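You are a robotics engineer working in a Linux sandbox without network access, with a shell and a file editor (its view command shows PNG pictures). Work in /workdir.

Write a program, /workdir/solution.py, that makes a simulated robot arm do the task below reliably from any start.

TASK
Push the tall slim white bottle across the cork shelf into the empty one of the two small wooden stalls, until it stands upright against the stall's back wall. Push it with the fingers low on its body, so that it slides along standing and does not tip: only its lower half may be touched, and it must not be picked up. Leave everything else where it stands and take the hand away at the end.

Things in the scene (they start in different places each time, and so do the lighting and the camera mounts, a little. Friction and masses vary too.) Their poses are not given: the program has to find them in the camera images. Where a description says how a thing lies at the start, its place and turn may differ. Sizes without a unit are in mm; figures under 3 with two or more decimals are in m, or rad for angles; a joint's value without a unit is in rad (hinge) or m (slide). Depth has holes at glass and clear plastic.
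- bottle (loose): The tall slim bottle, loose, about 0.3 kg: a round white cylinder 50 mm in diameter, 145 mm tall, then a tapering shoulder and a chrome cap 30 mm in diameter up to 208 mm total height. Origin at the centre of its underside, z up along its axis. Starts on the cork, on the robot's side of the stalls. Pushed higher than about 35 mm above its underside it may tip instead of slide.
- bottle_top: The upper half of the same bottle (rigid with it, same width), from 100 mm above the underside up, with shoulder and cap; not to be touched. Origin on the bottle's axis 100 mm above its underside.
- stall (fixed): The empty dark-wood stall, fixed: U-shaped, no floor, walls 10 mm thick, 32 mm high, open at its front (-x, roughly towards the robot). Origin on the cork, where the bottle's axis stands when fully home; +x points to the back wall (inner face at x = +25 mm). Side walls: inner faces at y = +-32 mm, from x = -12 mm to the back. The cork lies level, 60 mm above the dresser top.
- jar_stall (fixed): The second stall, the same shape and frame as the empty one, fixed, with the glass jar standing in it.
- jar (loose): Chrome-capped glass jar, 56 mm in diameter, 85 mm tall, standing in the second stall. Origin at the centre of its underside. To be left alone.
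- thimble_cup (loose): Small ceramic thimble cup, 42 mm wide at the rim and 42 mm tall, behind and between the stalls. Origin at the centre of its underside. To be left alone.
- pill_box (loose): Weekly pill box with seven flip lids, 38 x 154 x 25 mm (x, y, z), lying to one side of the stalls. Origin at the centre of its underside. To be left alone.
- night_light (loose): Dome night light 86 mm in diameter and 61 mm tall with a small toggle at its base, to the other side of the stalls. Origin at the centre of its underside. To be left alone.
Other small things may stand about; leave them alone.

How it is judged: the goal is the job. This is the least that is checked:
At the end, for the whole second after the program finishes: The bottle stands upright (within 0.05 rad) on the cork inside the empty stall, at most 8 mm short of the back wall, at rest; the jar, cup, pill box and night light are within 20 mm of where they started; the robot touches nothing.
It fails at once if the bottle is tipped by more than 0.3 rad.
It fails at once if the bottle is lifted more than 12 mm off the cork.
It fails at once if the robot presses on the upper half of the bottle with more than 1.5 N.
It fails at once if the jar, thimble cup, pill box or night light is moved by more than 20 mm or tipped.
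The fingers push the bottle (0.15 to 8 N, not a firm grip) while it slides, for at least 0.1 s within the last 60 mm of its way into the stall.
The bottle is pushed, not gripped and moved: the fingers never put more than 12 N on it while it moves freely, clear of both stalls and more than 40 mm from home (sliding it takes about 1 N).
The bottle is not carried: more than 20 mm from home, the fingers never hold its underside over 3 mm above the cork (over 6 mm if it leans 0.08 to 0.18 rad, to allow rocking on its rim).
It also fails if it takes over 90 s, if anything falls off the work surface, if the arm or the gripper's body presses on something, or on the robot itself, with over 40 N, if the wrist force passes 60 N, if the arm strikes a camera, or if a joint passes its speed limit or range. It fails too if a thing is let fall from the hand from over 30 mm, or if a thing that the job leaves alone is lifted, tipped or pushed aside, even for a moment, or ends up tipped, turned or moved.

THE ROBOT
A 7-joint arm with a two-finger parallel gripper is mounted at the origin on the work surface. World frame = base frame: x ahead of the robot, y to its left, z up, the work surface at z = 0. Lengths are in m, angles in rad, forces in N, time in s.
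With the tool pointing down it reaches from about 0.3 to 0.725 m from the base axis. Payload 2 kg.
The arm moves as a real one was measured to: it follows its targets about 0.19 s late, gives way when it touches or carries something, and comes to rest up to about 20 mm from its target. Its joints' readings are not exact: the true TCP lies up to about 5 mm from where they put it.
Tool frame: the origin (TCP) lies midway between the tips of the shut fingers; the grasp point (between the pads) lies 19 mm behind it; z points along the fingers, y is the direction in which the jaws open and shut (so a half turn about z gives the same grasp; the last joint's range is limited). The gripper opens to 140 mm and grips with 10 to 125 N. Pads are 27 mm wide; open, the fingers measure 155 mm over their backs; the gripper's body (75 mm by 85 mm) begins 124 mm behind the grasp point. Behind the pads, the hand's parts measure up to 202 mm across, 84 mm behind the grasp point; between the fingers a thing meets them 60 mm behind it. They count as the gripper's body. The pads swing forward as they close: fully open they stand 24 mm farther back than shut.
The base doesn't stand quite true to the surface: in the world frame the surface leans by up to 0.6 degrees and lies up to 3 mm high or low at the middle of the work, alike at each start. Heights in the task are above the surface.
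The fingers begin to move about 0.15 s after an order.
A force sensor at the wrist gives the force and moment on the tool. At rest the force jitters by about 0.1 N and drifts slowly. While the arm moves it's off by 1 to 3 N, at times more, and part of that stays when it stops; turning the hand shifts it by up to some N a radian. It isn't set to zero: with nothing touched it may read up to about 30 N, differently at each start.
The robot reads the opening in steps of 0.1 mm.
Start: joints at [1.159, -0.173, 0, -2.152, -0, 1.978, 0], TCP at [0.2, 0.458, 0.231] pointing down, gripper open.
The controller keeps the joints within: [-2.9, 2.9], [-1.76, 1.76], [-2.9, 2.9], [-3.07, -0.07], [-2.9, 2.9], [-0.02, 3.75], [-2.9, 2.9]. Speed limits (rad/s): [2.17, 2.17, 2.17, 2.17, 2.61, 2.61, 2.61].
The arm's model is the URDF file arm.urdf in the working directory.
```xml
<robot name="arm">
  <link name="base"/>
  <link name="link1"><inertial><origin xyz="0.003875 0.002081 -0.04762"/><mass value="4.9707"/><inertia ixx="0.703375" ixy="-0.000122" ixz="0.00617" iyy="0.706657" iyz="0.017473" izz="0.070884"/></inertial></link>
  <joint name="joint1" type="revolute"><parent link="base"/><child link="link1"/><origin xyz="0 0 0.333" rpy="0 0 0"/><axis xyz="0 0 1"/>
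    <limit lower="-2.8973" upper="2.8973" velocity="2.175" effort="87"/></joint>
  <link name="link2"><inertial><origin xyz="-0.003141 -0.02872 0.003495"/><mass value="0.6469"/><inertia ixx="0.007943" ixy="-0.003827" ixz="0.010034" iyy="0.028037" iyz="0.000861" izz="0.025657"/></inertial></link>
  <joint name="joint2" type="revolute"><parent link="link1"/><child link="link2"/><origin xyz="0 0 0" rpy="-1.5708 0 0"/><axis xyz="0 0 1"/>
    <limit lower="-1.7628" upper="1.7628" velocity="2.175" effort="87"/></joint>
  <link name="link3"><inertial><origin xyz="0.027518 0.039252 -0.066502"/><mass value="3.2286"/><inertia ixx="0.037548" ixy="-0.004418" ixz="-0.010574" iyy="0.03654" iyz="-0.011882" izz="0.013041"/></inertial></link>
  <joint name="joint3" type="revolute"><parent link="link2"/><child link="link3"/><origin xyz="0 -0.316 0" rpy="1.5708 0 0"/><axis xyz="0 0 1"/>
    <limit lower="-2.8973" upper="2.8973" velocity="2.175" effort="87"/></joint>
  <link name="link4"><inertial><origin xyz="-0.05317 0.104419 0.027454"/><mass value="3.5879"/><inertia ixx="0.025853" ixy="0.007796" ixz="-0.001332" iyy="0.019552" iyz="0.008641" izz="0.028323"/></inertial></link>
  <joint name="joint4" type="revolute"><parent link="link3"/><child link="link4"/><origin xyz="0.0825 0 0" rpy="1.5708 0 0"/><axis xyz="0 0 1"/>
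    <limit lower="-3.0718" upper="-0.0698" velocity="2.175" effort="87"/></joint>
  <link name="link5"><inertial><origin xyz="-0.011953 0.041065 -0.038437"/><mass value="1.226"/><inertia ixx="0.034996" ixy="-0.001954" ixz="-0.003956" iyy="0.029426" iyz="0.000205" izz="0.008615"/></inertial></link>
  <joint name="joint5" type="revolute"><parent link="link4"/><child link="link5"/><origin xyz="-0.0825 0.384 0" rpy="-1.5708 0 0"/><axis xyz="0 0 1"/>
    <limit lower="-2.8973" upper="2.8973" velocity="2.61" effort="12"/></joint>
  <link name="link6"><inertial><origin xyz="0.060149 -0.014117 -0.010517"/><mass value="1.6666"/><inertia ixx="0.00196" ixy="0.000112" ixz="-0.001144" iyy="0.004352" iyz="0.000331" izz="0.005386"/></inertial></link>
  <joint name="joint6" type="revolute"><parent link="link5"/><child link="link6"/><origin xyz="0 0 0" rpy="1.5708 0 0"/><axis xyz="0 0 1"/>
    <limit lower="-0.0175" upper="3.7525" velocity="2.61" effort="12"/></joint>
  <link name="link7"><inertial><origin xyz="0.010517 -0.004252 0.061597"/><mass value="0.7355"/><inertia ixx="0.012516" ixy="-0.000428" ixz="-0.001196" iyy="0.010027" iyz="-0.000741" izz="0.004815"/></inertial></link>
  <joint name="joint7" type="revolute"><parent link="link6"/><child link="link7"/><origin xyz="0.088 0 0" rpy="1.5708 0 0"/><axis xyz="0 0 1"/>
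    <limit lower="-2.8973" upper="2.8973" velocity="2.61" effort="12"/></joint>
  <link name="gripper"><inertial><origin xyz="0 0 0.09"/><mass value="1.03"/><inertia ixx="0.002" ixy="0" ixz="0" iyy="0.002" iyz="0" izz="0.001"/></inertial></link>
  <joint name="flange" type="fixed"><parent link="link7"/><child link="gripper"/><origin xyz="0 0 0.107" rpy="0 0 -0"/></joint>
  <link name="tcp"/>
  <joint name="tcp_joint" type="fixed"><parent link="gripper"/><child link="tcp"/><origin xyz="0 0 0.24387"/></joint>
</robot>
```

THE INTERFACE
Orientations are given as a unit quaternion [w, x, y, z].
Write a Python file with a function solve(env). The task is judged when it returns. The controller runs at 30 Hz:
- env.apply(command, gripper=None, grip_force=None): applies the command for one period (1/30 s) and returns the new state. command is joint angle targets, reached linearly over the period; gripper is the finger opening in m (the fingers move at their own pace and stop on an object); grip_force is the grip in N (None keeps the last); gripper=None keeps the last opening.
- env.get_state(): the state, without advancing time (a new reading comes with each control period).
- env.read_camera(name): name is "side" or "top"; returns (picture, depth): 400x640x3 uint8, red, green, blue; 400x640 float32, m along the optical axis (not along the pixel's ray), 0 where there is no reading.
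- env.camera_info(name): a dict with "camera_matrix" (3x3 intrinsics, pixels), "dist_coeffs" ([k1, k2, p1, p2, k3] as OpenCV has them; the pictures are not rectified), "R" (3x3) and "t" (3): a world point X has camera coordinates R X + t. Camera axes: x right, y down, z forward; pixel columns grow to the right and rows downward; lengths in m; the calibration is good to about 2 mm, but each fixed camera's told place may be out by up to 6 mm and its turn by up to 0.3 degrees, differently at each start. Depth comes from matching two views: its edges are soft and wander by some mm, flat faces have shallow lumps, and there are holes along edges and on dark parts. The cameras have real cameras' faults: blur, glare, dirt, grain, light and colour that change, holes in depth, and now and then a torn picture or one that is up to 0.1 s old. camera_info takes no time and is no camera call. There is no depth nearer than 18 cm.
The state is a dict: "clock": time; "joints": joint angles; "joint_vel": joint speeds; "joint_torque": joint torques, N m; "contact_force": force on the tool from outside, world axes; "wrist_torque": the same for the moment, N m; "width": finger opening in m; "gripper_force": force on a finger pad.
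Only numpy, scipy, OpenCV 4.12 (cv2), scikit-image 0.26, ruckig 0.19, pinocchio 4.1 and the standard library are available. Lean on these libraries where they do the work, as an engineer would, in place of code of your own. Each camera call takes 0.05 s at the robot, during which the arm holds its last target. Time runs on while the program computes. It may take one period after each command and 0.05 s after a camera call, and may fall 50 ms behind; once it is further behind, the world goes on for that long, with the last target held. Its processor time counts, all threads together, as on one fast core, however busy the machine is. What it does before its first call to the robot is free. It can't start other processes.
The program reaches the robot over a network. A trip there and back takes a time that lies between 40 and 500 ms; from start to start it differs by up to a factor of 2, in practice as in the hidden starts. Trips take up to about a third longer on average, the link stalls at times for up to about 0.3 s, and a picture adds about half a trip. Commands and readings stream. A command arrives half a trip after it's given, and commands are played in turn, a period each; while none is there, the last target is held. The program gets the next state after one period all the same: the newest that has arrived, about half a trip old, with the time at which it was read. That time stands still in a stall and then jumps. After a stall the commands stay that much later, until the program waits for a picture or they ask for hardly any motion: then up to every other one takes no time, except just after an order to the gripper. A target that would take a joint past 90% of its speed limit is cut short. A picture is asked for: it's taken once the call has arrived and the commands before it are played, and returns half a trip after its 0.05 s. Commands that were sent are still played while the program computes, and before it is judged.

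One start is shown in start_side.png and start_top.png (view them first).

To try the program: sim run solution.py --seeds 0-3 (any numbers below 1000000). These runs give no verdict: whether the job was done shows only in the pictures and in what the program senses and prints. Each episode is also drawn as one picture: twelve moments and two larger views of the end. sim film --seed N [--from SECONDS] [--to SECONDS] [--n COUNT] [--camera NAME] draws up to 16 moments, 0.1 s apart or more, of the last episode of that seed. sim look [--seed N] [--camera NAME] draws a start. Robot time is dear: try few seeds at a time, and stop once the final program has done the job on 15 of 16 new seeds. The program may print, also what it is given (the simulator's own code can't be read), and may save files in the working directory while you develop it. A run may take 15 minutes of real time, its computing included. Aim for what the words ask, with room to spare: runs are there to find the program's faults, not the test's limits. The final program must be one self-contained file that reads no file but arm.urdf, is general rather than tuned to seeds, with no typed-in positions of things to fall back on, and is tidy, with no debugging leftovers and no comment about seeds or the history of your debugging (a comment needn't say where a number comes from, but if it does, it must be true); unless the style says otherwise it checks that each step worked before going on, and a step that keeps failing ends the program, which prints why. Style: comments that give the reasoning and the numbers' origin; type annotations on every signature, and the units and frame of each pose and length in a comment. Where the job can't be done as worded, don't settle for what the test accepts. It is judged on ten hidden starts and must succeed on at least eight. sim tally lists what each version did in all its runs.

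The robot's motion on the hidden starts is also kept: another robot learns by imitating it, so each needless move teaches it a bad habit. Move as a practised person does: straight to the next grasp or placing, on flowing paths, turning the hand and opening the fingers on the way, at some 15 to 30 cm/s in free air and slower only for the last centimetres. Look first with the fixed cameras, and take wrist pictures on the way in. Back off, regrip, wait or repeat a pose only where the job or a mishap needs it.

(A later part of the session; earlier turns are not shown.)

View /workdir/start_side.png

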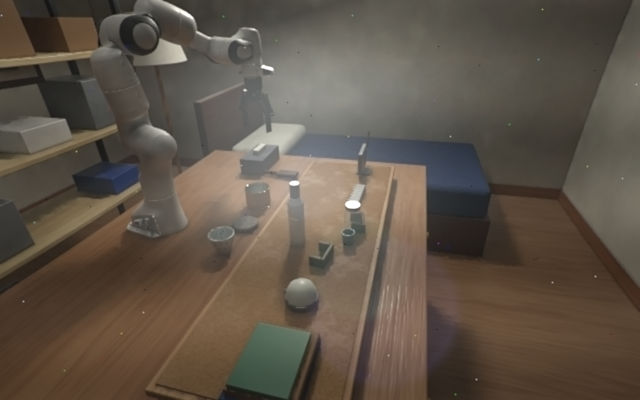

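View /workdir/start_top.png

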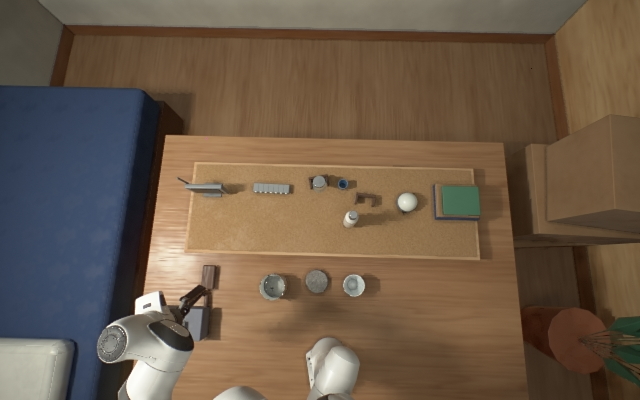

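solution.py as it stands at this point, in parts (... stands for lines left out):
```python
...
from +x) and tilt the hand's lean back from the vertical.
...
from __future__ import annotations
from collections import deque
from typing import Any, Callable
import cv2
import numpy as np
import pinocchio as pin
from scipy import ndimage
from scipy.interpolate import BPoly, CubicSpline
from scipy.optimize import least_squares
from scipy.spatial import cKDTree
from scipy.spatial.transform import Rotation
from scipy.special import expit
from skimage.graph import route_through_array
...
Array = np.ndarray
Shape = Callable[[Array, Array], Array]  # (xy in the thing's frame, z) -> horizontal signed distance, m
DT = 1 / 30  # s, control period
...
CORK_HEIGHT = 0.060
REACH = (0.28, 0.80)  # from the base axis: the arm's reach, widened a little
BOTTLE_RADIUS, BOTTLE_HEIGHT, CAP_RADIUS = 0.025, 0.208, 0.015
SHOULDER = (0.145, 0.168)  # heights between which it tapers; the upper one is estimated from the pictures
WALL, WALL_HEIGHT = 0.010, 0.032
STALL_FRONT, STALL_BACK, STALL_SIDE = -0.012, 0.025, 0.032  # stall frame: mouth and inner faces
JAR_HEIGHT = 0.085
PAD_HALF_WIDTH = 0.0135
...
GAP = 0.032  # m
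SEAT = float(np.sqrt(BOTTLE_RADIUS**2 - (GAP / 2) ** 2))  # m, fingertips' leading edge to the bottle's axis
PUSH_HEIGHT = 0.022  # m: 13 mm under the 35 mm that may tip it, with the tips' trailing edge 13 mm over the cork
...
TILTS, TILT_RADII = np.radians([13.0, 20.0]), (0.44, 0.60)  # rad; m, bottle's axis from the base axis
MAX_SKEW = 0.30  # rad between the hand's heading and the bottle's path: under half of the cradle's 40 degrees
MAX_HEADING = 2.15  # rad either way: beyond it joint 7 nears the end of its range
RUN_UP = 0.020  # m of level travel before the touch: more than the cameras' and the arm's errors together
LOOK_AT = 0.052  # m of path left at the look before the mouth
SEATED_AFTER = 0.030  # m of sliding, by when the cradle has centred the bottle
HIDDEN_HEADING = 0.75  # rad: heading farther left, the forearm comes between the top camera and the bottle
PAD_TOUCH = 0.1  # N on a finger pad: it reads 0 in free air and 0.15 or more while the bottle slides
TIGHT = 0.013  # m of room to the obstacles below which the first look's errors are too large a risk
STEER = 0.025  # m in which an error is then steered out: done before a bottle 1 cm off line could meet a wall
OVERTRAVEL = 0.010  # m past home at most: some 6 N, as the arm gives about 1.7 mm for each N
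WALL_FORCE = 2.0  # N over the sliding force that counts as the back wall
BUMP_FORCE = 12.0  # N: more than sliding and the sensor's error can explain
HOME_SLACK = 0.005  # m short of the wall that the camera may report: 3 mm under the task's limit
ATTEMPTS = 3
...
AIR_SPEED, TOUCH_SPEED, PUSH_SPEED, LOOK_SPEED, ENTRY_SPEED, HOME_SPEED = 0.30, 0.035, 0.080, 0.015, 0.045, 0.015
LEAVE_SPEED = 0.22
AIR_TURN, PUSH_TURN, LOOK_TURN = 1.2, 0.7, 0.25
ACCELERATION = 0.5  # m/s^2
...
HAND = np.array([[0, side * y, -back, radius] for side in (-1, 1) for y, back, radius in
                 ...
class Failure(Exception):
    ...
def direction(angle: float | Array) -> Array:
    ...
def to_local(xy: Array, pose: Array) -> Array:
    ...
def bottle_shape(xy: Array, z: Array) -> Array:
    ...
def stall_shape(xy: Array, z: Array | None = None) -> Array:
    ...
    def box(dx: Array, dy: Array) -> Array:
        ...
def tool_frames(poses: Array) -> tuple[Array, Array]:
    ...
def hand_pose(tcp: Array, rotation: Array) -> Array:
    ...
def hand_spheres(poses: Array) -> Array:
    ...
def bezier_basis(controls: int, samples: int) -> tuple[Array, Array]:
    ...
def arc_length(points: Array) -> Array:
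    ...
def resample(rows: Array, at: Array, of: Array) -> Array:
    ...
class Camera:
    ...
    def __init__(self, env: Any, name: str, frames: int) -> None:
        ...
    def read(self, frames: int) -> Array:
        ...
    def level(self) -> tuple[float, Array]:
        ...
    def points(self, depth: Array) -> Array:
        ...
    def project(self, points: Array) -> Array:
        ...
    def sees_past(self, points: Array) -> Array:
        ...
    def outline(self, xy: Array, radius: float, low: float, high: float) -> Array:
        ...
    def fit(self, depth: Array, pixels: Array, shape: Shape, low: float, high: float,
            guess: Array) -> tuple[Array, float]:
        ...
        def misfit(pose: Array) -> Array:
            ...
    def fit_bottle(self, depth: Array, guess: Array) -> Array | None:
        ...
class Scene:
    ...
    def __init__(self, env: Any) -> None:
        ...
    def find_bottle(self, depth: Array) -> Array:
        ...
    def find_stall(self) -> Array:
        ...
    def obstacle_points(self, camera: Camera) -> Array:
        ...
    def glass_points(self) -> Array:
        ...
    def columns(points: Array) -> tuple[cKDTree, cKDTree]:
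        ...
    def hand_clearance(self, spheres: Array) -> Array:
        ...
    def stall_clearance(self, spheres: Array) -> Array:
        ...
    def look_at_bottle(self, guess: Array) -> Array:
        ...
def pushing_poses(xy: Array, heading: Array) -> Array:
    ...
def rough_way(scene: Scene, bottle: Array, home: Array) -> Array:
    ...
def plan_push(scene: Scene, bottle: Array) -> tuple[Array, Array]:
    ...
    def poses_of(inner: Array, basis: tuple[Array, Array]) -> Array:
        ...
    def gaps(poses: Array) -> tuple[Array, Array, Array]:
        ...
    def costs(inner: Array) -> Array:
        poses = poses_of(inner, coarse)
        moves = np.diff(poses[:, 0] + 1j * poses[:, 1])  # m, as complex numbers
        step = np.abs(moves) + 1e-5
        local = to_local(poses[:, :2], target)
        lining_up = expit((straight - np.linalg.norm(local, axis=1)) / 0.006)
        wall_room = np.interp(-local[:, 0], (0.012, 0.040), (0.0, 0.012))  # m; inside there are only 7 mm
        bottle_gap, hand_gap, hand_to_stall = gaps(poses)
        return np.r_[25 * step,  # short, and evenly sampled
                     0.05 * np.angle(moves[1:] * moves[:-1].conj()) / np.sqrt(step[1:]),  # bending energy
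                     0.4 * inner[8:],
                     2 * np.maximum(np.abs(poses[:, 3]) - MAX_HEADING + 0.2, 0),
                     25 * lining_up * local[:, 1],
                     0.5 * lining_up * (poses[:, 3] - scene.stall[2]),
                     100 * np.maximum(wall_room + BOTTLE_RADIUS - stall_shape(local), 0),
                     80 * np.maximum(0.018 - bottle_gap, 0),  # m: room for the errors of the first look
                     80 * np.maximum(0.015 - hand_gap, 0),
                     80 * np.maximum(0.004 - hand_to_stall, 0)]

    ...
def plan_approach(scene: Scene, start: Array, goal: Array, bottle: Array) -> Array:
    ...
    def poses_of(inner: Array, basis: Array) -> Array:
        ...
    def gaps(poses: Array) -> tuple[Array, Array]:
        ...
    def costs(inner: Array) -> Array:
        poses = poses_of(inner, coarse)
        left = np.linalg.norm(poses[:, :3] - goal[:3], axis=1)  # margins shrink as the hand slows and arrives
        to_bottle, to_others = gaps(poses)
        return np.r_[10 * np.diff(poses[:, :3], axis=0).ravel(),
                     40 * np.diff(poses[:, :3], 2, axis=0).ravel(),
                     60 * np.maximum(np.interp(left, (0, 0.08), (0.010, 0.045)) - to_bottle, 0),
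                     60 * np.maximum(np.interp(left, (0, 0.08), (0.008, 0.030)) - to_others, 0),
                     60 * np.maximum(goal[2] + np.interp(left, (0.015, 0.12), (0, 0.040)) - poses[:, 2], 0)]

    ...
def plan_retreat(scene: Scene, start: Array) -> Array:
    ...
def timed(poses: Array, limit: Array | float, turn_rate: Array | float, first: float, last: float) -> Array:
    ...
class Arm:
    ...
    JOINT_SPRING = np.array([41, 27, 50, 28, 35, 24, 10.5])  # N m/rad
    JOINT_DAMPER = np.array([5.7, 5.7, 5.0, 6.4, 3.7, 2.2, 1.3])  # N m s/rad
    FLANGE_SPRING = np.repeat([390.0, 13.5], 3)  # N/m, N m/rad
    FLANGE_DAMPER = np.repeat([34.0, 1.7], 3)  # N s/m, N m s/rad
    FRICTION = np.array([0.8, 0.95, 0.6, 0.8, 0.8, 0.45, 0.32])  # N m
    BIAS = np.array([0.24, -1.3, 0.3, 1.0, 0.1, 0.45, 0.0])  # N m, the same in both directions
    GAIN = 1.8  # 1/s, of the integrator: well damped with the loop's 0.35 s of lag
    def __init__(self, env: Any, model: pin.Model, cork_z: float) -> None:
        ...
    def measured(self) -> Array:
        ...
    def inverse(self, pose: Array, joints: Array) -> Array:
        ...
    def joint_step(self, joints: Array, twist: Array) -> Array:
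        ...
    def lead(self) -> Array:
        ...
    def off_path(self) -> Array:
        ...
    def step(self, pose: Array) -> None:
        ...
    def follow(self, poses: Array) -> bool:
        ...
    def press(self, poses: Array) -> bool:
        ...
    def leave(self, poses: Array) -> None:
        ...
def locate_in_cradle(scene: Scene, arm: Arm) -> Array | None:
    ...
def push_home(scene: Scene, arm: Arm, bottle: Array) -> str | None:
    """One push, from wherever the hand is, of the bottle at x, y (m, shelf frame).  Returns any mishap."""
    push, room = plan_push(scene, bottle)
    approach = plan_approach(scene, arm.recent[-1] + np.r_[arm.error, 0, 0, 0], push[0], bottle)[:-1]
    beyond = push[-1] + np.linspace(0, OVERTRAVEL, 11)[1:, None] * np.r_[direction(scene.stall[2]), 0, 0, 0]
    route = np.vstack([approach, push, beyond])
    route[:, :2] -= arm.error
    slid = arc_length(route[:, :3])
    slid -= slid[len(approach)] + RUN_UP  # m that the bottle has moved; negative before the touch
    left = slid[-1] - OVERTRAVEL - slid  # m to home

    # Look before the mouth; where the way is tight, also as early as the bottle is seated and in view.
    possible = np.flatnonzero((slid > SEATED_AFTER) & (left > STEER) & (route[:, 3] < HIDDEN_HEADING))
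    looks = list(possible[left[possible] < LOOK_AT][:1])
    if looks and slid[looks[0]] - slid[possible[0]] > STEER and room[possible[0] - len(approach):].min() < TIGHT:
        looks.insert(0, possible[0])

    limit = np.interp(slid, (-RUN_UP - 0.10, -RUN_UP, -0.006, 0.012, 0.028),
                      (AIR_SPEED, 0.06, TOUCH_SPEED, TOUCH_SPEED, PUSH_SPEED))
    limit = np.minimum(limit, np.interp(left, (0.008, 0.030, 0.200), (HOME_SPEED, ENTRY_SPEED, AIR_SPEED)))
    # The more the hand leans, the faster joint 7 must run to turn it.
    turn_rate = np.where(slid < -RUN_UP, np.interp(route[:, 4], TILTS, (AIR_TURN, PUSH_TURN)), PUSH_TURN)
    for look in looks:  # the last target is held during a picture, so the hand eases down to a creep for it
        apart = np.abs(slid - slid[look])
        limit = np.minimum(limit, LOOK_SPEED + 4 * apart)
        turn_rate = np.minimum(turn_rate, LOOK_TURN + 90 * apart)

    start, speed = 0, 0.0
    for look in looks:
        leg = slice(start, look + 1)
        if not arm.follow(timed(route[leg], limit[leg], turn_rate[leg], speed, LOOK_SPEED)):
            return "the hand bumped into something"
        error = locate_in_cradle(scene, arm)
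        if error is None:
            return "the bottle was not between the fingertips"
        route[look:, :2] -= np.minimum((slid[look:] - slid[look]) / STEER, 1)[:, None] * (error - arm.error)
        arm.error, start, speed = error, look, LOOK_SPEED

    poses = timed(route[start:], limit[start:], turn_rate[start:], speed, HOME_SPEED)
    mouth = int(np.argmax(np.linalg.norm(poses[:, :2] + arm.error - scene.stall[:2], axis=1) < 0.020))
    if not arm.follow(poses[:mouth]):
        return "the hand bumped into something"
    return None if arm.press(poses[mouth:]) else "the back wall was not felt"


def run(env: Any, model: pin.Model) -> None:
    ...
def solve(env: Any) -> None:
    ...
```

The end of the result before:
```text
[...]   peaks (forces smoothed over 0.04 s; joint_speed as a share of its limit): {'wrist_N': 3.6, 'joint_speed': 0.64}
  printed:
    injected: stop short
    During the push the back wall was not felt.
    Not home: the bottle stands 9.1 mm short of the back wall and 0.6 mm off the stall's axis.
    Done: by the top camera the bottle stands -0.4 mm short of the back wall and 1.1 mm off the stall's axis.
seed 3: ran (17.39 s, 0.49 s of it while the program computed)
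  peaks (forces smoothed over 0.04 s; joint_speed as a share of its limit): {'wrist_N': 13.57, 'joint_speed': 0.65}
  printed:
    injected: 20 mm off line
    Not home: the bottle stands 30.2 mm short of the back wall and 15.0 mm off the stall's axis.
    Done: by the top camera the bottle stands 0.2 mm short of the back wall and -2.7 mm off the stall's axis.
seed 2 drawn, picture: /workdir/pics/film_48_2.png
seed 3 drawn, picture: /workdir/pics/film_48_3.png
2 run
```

```bash
cd /workdir; python3 - <<'E'
s=open("solution.py").read()
def R(a,b):
    global s
    assert a in s,a
    s=s.replace(a,b)
R("0.4 * inner[8:],\n","0.4 * inner[8:],  # little skew\n")
R("25 * lining_up * local[:, 1],\n","25 * lining_up * local[:, 1],  # on the stall's axis at the end, and facing along it\n")
R("        return np.r_[25 * step,","        # The weights make a lack of room cost far more than a longer or more curved way.\n        return np.r_[25 * step,")
R("10 * np.diff(poses[:, :3], axis=0).ravel(),\n","10 * np.diff(poses[:, :3], axis=0).ravel(),  # short\n")
R("2, axis=0).ravel(),\n","2, axis=0).ravel(),  # smooth; then clear of bottle, things and cork\n")
R("    limit = np.interp(slid, (-RUN_UP - 0.10","    # Brisk in the air, slow where the touch may come (m either side of the planned one), slow again at the wall.\n    limit = np.interp(slid, (-RUN_UP - 0.10")
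R("        route[look:, :2] -=","        # Steer the newly found error out over STEER: a bend well inside what the cradle can take.\n        route[look:, :2] -=")
open("solution.py","w").write(s)
E
awk 'length>120{print FILENAME": "FNR}' solution.py; sim run solution.py --seeds 1000-1007
```

```text
seed 1000: ran (12.4 s, 0.23 s of it while the program computed)
  peaks (forces smoothed over 0.04 s; joint_speed as a share of its limit): {'wrist_N': 5.14, 'joint_speed': 0.45}
  printed:
    Done: by the top camera the bottle stands -2.0 mm short of the back wall and 3.4 mm off the stall's axis.
seed 1001: ran (14.03 s, 0.42 s of it while the program computed)
  peaks (forces smoothed over 0.04 s; joint_speed as a share of its limit): {'wrist_N': 6.13, 'joint_speed': 0.58}
  printed:
    Done: by the top camera the bottle stands 0.1 mm short of the back wall and -0.9 mm off the stall's axis.
seed 1002: ran (13.02 s, 0.6 s of it while the program computed)
  peaks (forces smoothed over 0.04 s; joint_speed as a share of its limit): {'wrist_N': 3.39, 'joint_speed': 0.51}
  printed:
    Done: by the top camera the bottle stands 0.2 mm short of the back wall and 3.5 mm off the stall's axis.
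seed 1003: ran (10.87 s, 0.32 s of it while the program computed)
  peaks (forces smoothed over 0.04 s; joint_speed as a share of its limit): {'wrist_N': 4.24, 'joint_speed': 0.49}
  printed:
    Done: by the top camera the bottle stands -1.6 mm short of the back wall and 3.9 mm off the stall's axis.
seed 1004: ran (12.57 s, 0.55 s of it while the program computed)
  peaks (forces smoothed over 0.04 s; joint_speed as a share of its limit): {'wrist_N': 6.45, 'joint_speed': 0.6}
  printed:
    Done: by the top camera the bottle stands -0.5 mm short of the back wall and 1.7 mm off the stall's axis.
seed 1005: ran (11.9 s, 0.42 s of it while the program computed)
  peaks (forces smoothed over 0.04 s; joint_speed as a share of its limit): {'wrist_N': 5.62, 'joint_speed': 0.56}
  printed:
    Done: by the top camera the bottle stands 0.0 mm short of the back wall and -0.2 mm off the stall's axis.
seed 1006: ran (11.68 s, 0.35 s of it while the program computed)
  peaks (forces smoothed over 0.04 s; joint_speed as a share of its limit): {'wrist_N': 4.48, 'joint_speed': 0.54}
  printed:
    Done: by the top camera the bottle stands 0.5 mm short of the back wall and 2.6 mm off the stall's axis.
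seed 1007: ran (11.92 s, 0.3 s of it while the program computed)
  peaks (forces smoothed over 0.04 s; joint_speed as a share of its limit): {'wrist_N': 3.76, 'joint_speed': 0.48}
  printed:
    Done: by the top camera the bottle stands -0.4 mm short of the back wall and -1.3 mm off the stall's axis.
seed 1000 drawn, picture: /workdir/pics/film_56_1000.png
seed 1001 drawn, picture: /workdir/pics/film_56_1001.png
seed 1002 drawn, picture: /workdir/pics/film_56_1002.png
seed 1003 drawn, picture: /workdir/pics/film_56_1003.png
seed 1004 drawn, picture: /workdir/pics/film_56_1004.png
seed 1005 drawn, picture: /workdir/pics/film_56_1005.png
seed 1006 drawn, picture: /workdir/pics/film_56_1006.png
seed 1007 drawn, picture: /workdir/pics/film_56_1007.png
8 run
```

```bash
cd /workdir; sim run solution.py --seeds 1008-1015 | grep -v drawn; cat > mont.py <<'E'
import cv2,glob,numpy as np
for h in(0,1):
  T=[]
  for s in range(1000+8*h,1008+8*h):
    im=cv2.imread(glob.glob(f"pics/film_*_{s}.png")[0])
    a=cv2.resize(im[60:180,110:230],(360,360),interpolation=cv2.INTER_CUBIC)
    b=cv2.resize(im[675+120:675+360,600+220:600+460],(360,360),interpolation=cv2.INTER_CUBIC)
    c=cv2.resize(im[675+130:675+290,220:400],(270,240),interpolation=cv2.INTER_CUBIC);c=cv2.copyMakeBorder(c,60,60,0,0,0)
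    t=np.hstack([a,b,c]);cv2.putText(t,str(s),(5,20),0,.7,(0,255,255),2);T.append(t)
  cv2.imwrite(f"pics/m{h}.png",np.vstack([np.hstack(T[i:i+2]) for i in range(0,8,2)]))
E
python3 mont.py; sim film --seed 1001 --from 3.5 --to 12 --n 16 --camera side
```

View /workdir/pics/m0.png

View /workdir/pics/m1.png

```text
seed 1008: ran (12.92 s, 0.51 s of it while the program computed)
  peaks (forces smoothed over 0.04 s; joint_speed as a share of its limit): {'wrist_N': 5.93, 'joint_speed': 0.66}
  printed:
    Done: by the top camera the bottle stands 0.9 mm short of the back wall and 1.0 mm off the stall's axis.
seed 1009: ran (12.96 s, 0.51 s of it while the program computed)
  peaks (forces smoothed over 0.04 s; joint_speed as a share of its limit): {'wrist_N': 4.92, 'joint_speed': 0.6}
  printed:
    Done: by the top camera the bottle stands -0.4 mm short of the back wall and -0.2 mm off the stall's axis.
seed 1010: ran (14.25 s, 0.46 s of it while the program computed)
  peaks (forces smoothed over 0.04 s; joint_speed as a share of its limit): {'wrist_N': 5.52, 'joint_speed': 0.6}
  printed:
    Done: by the top camera the bottle stands -0.9 mm short of the back wall and -0.7 mm off the stall's axis.
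seed 1011: ran (12.67 s, 0.53 s of it while the program computed)
  peaks (forces smoothed over 0.04 s; joint_speed as a share of its limit): {'wrist_N': 4.58, 'joint_speed': 0.62}
  printed:
    Done: by the top camera the bottle stands 0.3 mm short of the back wall and 0.7 mm off the stall's axis.
seed 1012: ran (10.84 s, 0.57 s of it while the program computed)
  peaks (forces smoothed over 0.04 s; joint_speed as a share of its limit): {'wrist_N': 4.92, 'joint_speed': 0.36}
  printed:
    Done: by the top camera the bottle stands -1.5 mm short of the back wall and 1.2 mm off the stall's axis.
seed 1013: ran (12.47 s, 0.57 s of it while the program computed)
  peaks (forces smoothed over 0.04 s; joint_speed as a share of its limit): {'wrist_N': 5.93, 'joint_speed': 0.55}
  printed:
    Done: by the top camera the bottle stands -0.2 mm short of the back wall and -0.6 mm off the stall's axis.
seed 1014: ran (13.25 s, 0.54 s of it while the program computed)
  peaks (forces smoothed over 0.04 s; joint_speed as a share of its limit): {'wrist_N': 4.75, 'joint_speed': 0.52}
  printed:
    Done: by the top camera the bottle stands 0.2 mm short of the back wall and 0.2 mm off the stall's axis.
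seed 1015: ran (12.99 s, 0.36 s of it while the program computed)
  peaks (forces smoothed over 0.04 s; joint_speed as a share of its limit): {'wrist_N': 4.57, 'joint_speed': 0.47}
  printed:
    Done: by the top camera the bottle stands -4.6 mm short of the back wall and 2.1 mm off the stall's axis.
8 run
picture: /workdir/pics/part_3_1001.png
```

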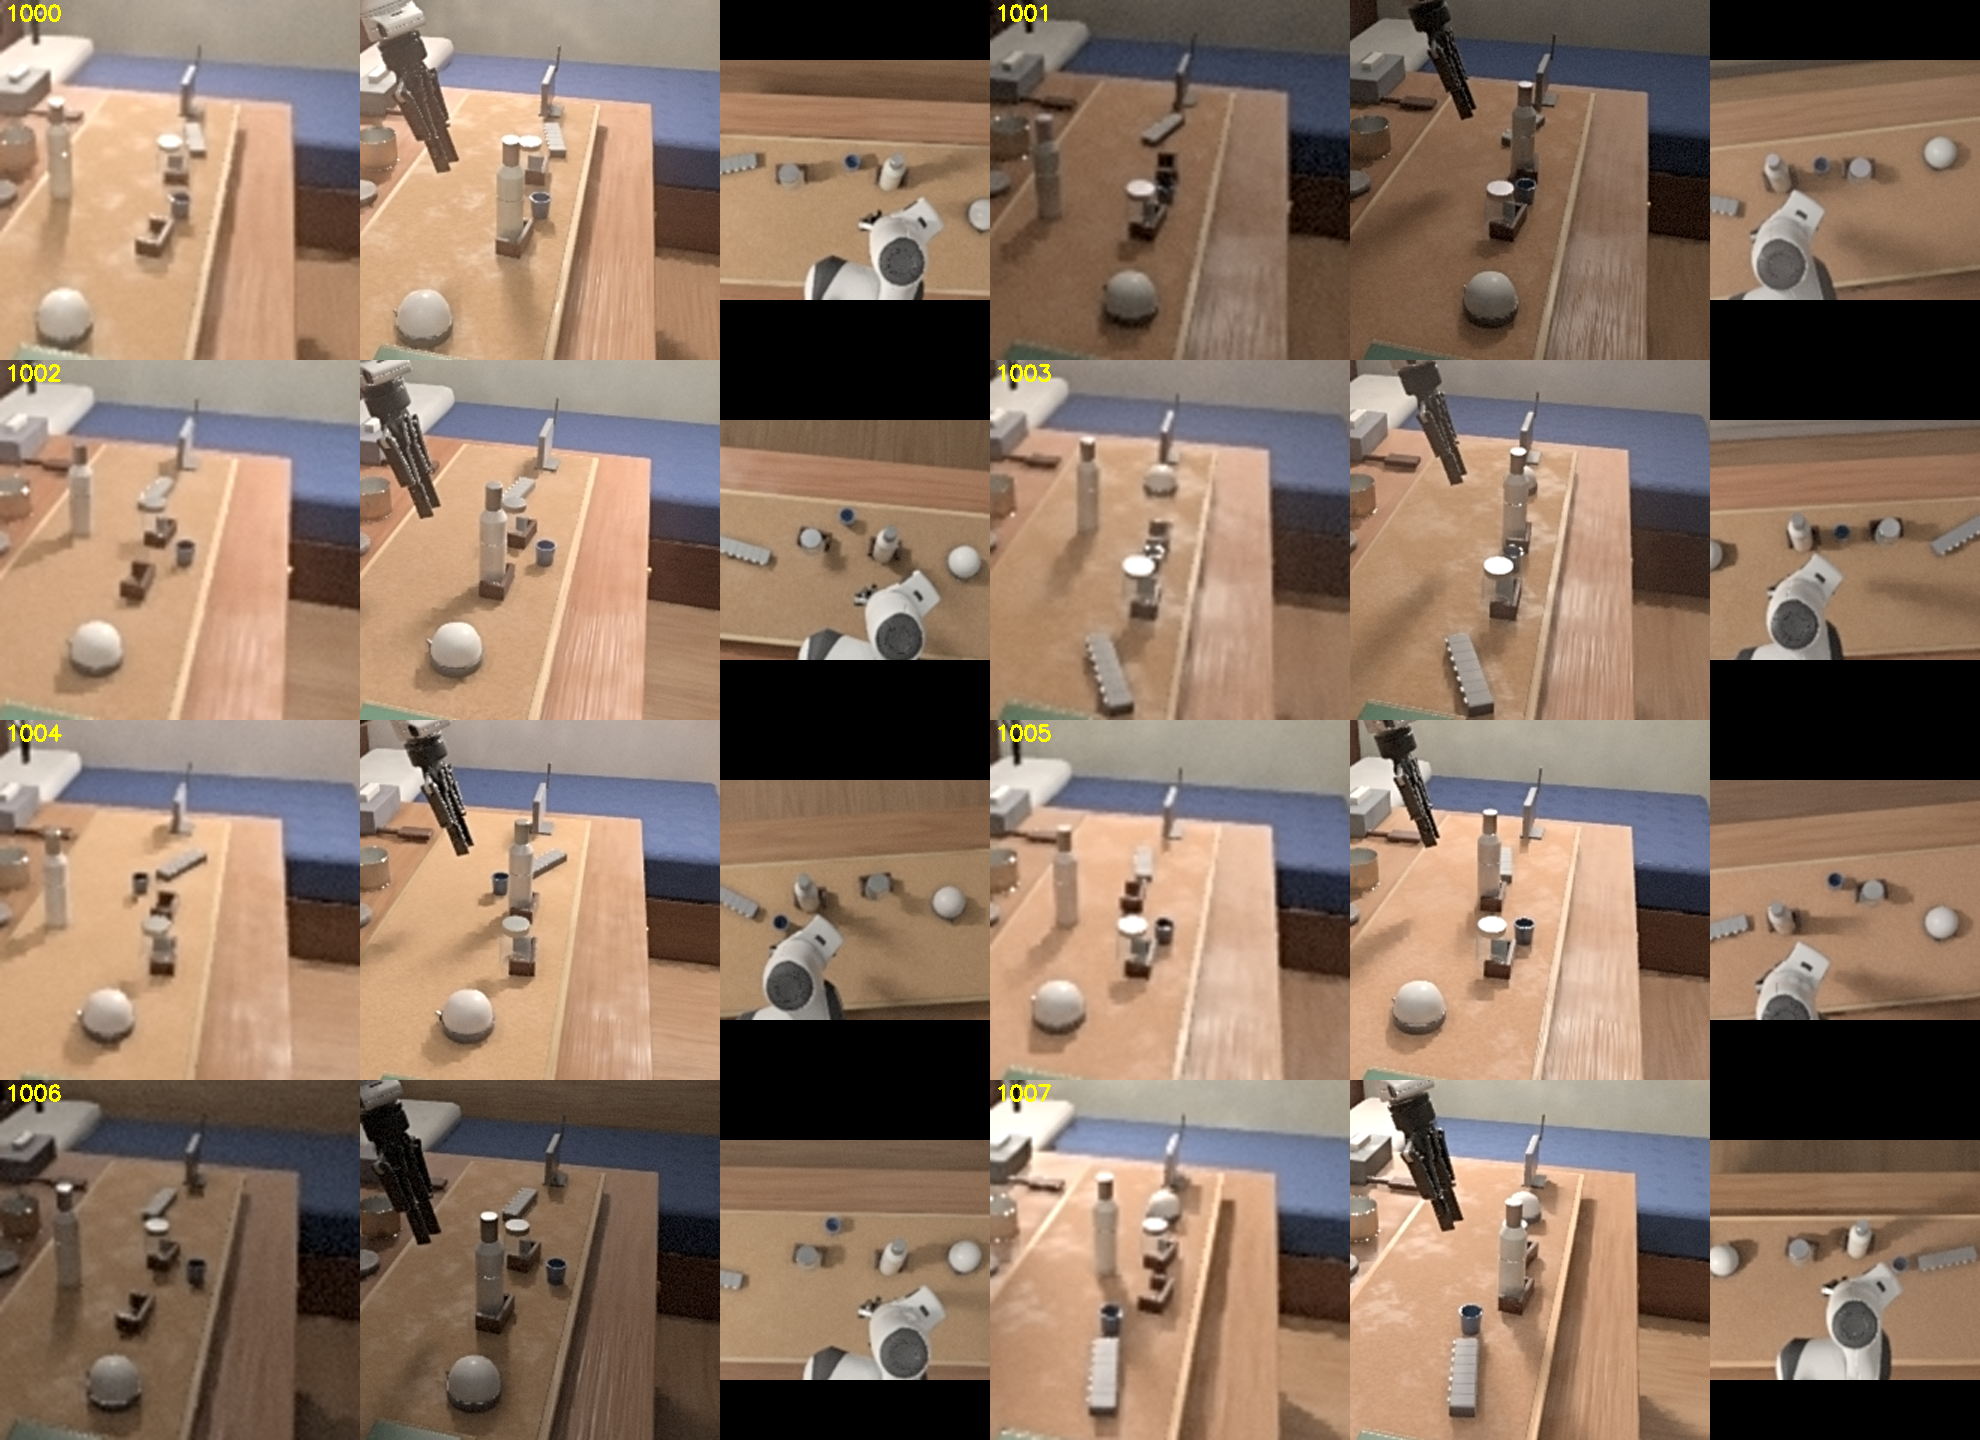

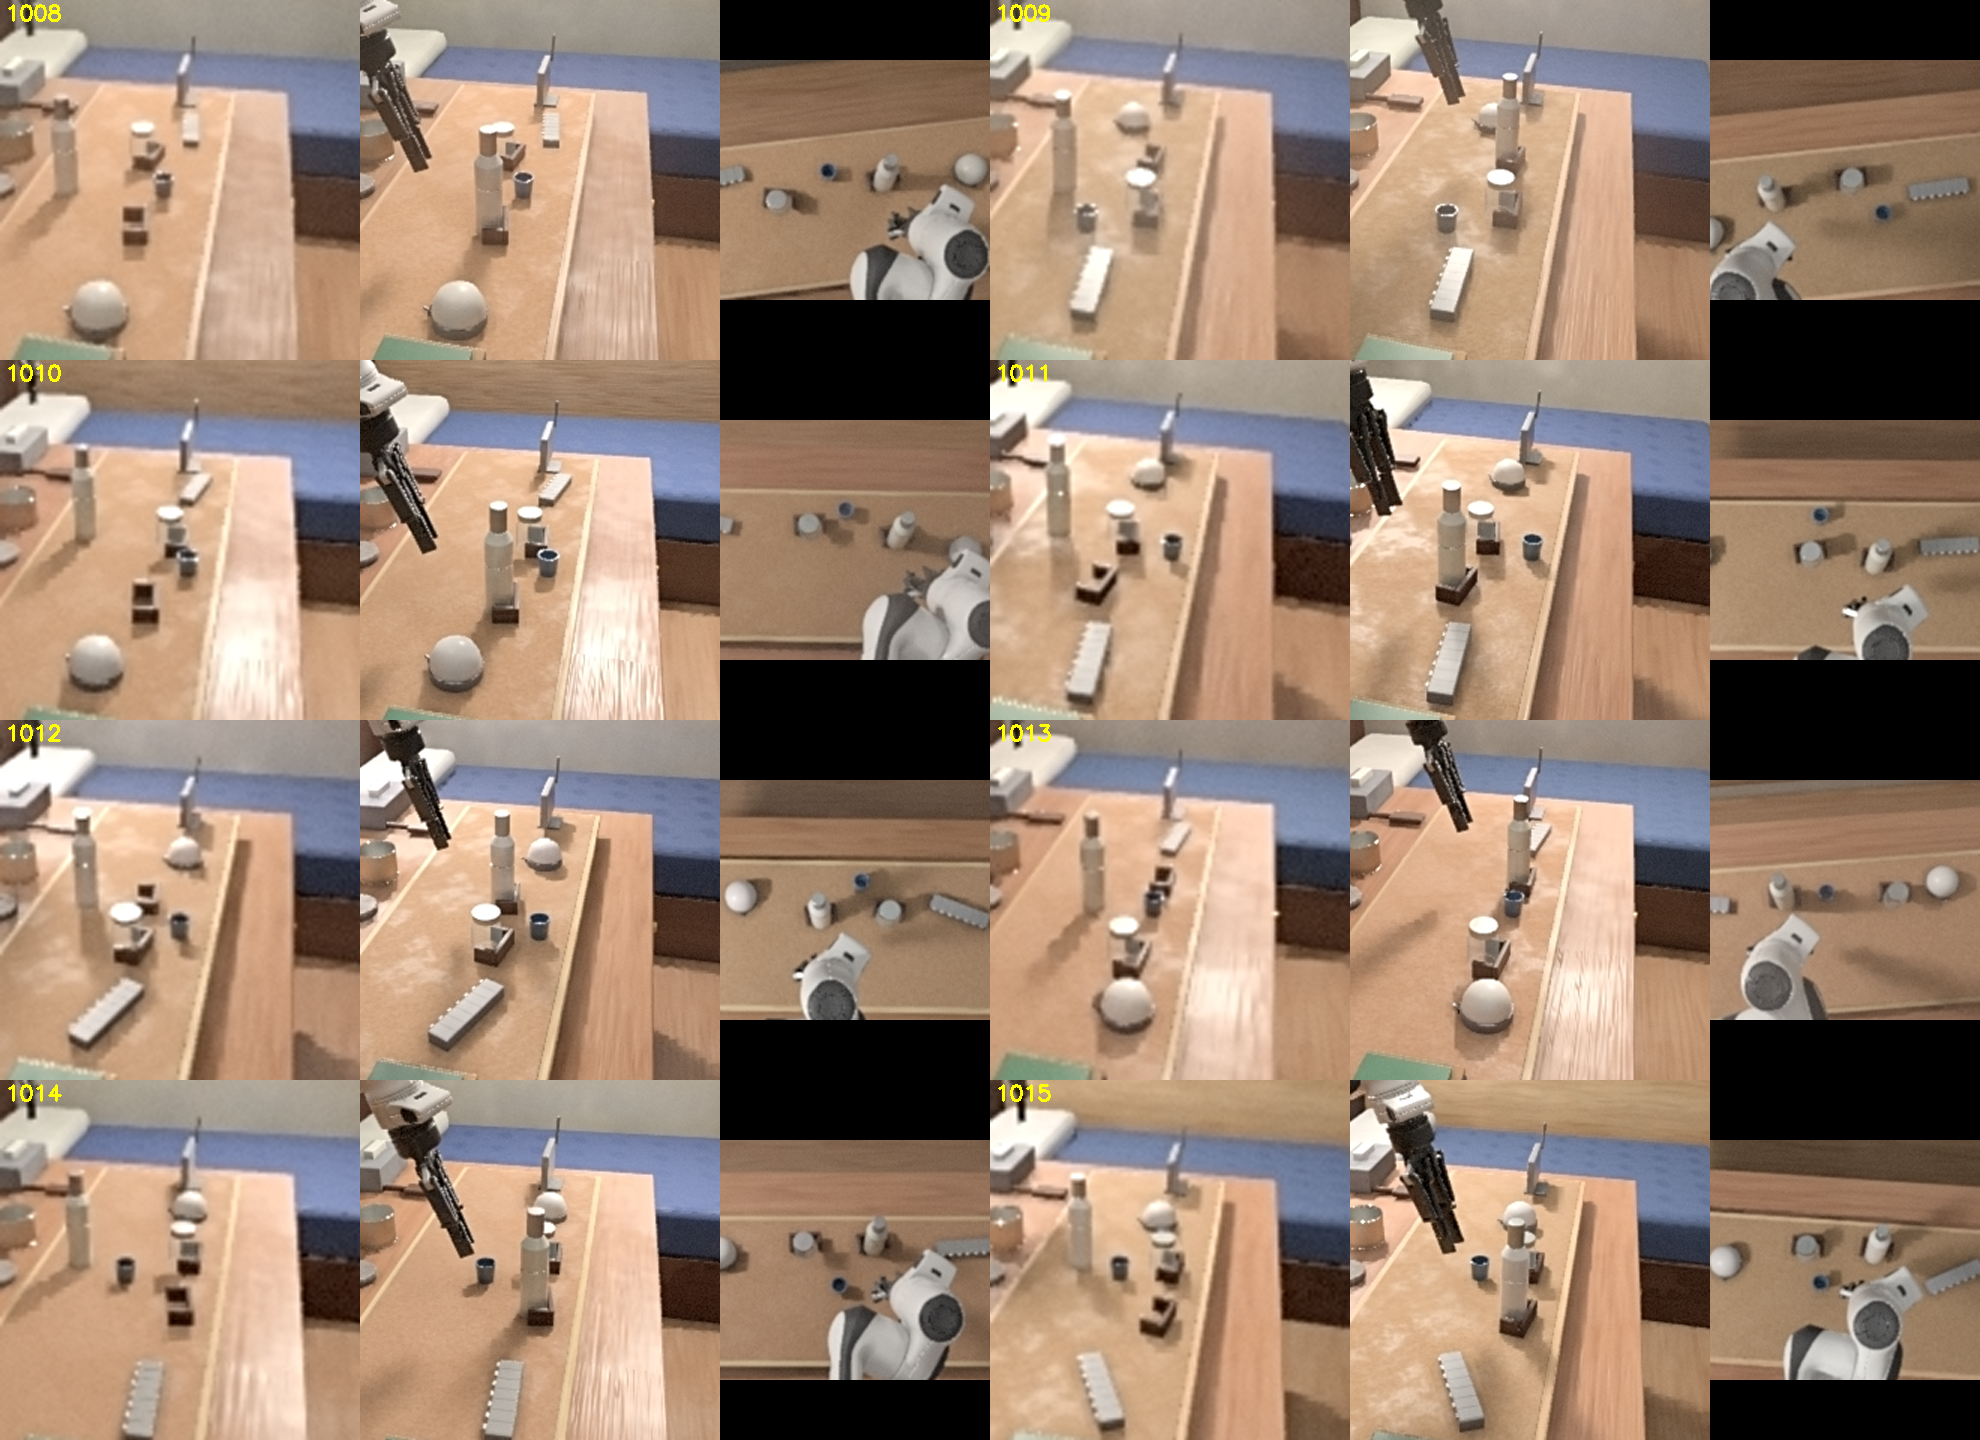

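View /workdir/pics/part_3_1001.png

```bash
cd /workdir; sim tally | tail -8; grep -n -i "seed\|debug\|pickle\|print(" solution.py; mkdir -p dev_files; mv cap.py v*.py ident.py off.py prof.py tail.py show.py dbg14.py dev.py hand.py kin*.py lookpics.py rep*.py retry.py seat.py diffs.py chk.py fault.py mont.py data dev_files/; ls
```

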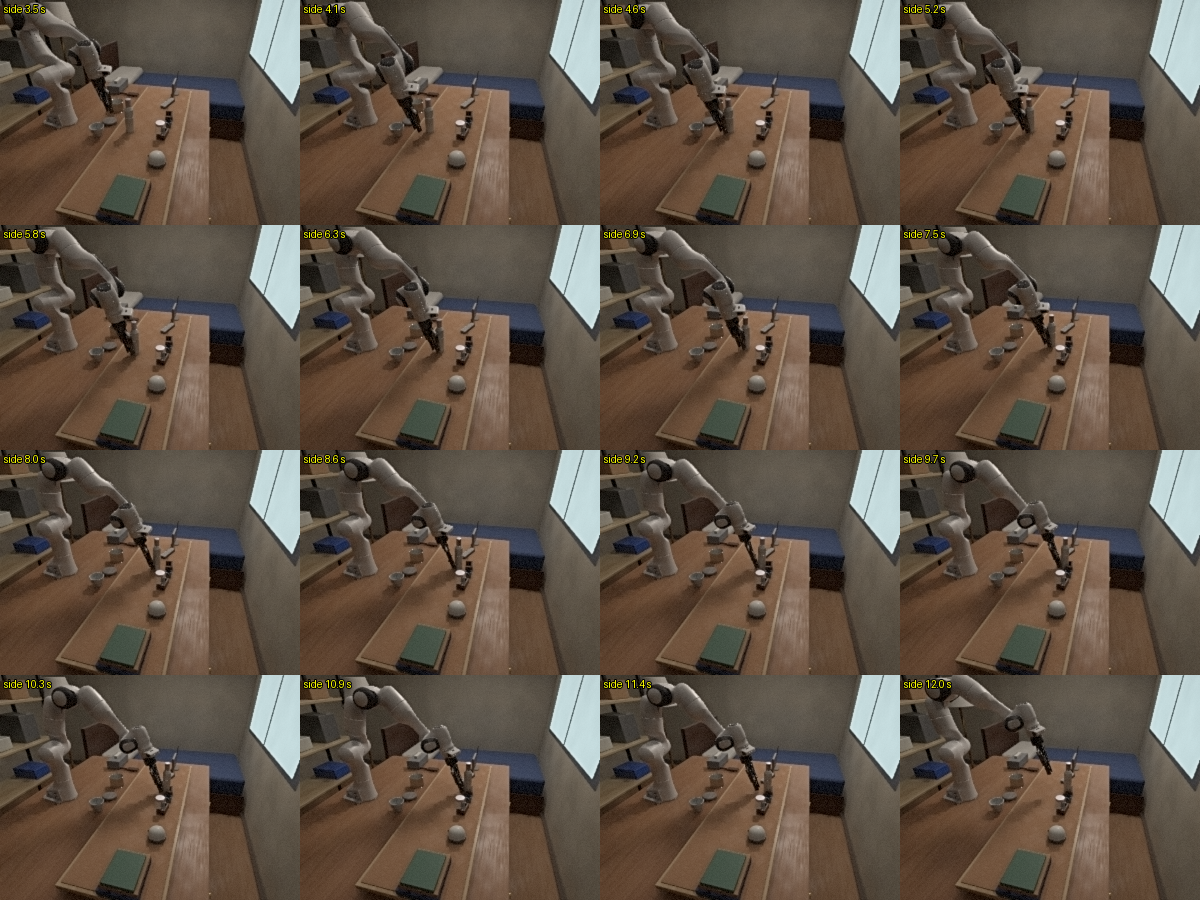

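```text
version 4, dev.py: 1 runs, on seeds 4; peak wrist force 6 N, highest fall 0 mm, largest shift of a thing to be left alone 0 mm
version 5, hand.py: 1 runs, on seeds 3; peak wrist force 1 N, highest fall 0 mm, largest shift of a thing to be left alone 0 mm
version 6, dev.py: 4 runs, on seeds 0-3; peak wrist force 7 N, highest fall 0 mm, largest shift of a thing to be left alone 0 mm
version 7, dev.py: 7 runs, on seeds 0,10-15; peak wrist force 10 N, highest fall 0 mm, largest shift of a thing to be left alone 0 mm
version 8, dev.py: 6 runs, on seeds 0,14,18-21; peak wrist force 6 N, highest fall 0 mm, largest shift of a thing to be left alone 0 mm
version 9, dev.py: 1 runs, on seeds 0; peak wrist force 8 N, highest fall 0 mm, largest shift of a thing to be left alone 0 mm
version 10, fault.py: 2 runs, on seeds 2-3; peak wrist force 14 N, highest fall 0 mm, largest shift of a thing to be left alone 0 mm
version 11, solution.py as it stands: 16 runs, on seeds 1000-1015; peak wrist force 6 N, highest fall 0 mm, largest shift of a thing to be left alone 0 mm
714:            print(f"During the push {mishap}.")
721:            print(f"Done: by the top camera the bottle stands {place}.")
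723:        print(f"Not home: the bottle stands {place}.")
732:        print(f"Stopped: {failure}.")
arm.urdf
dev_files
pics
solution.py
start_side.png
start_top.png
```

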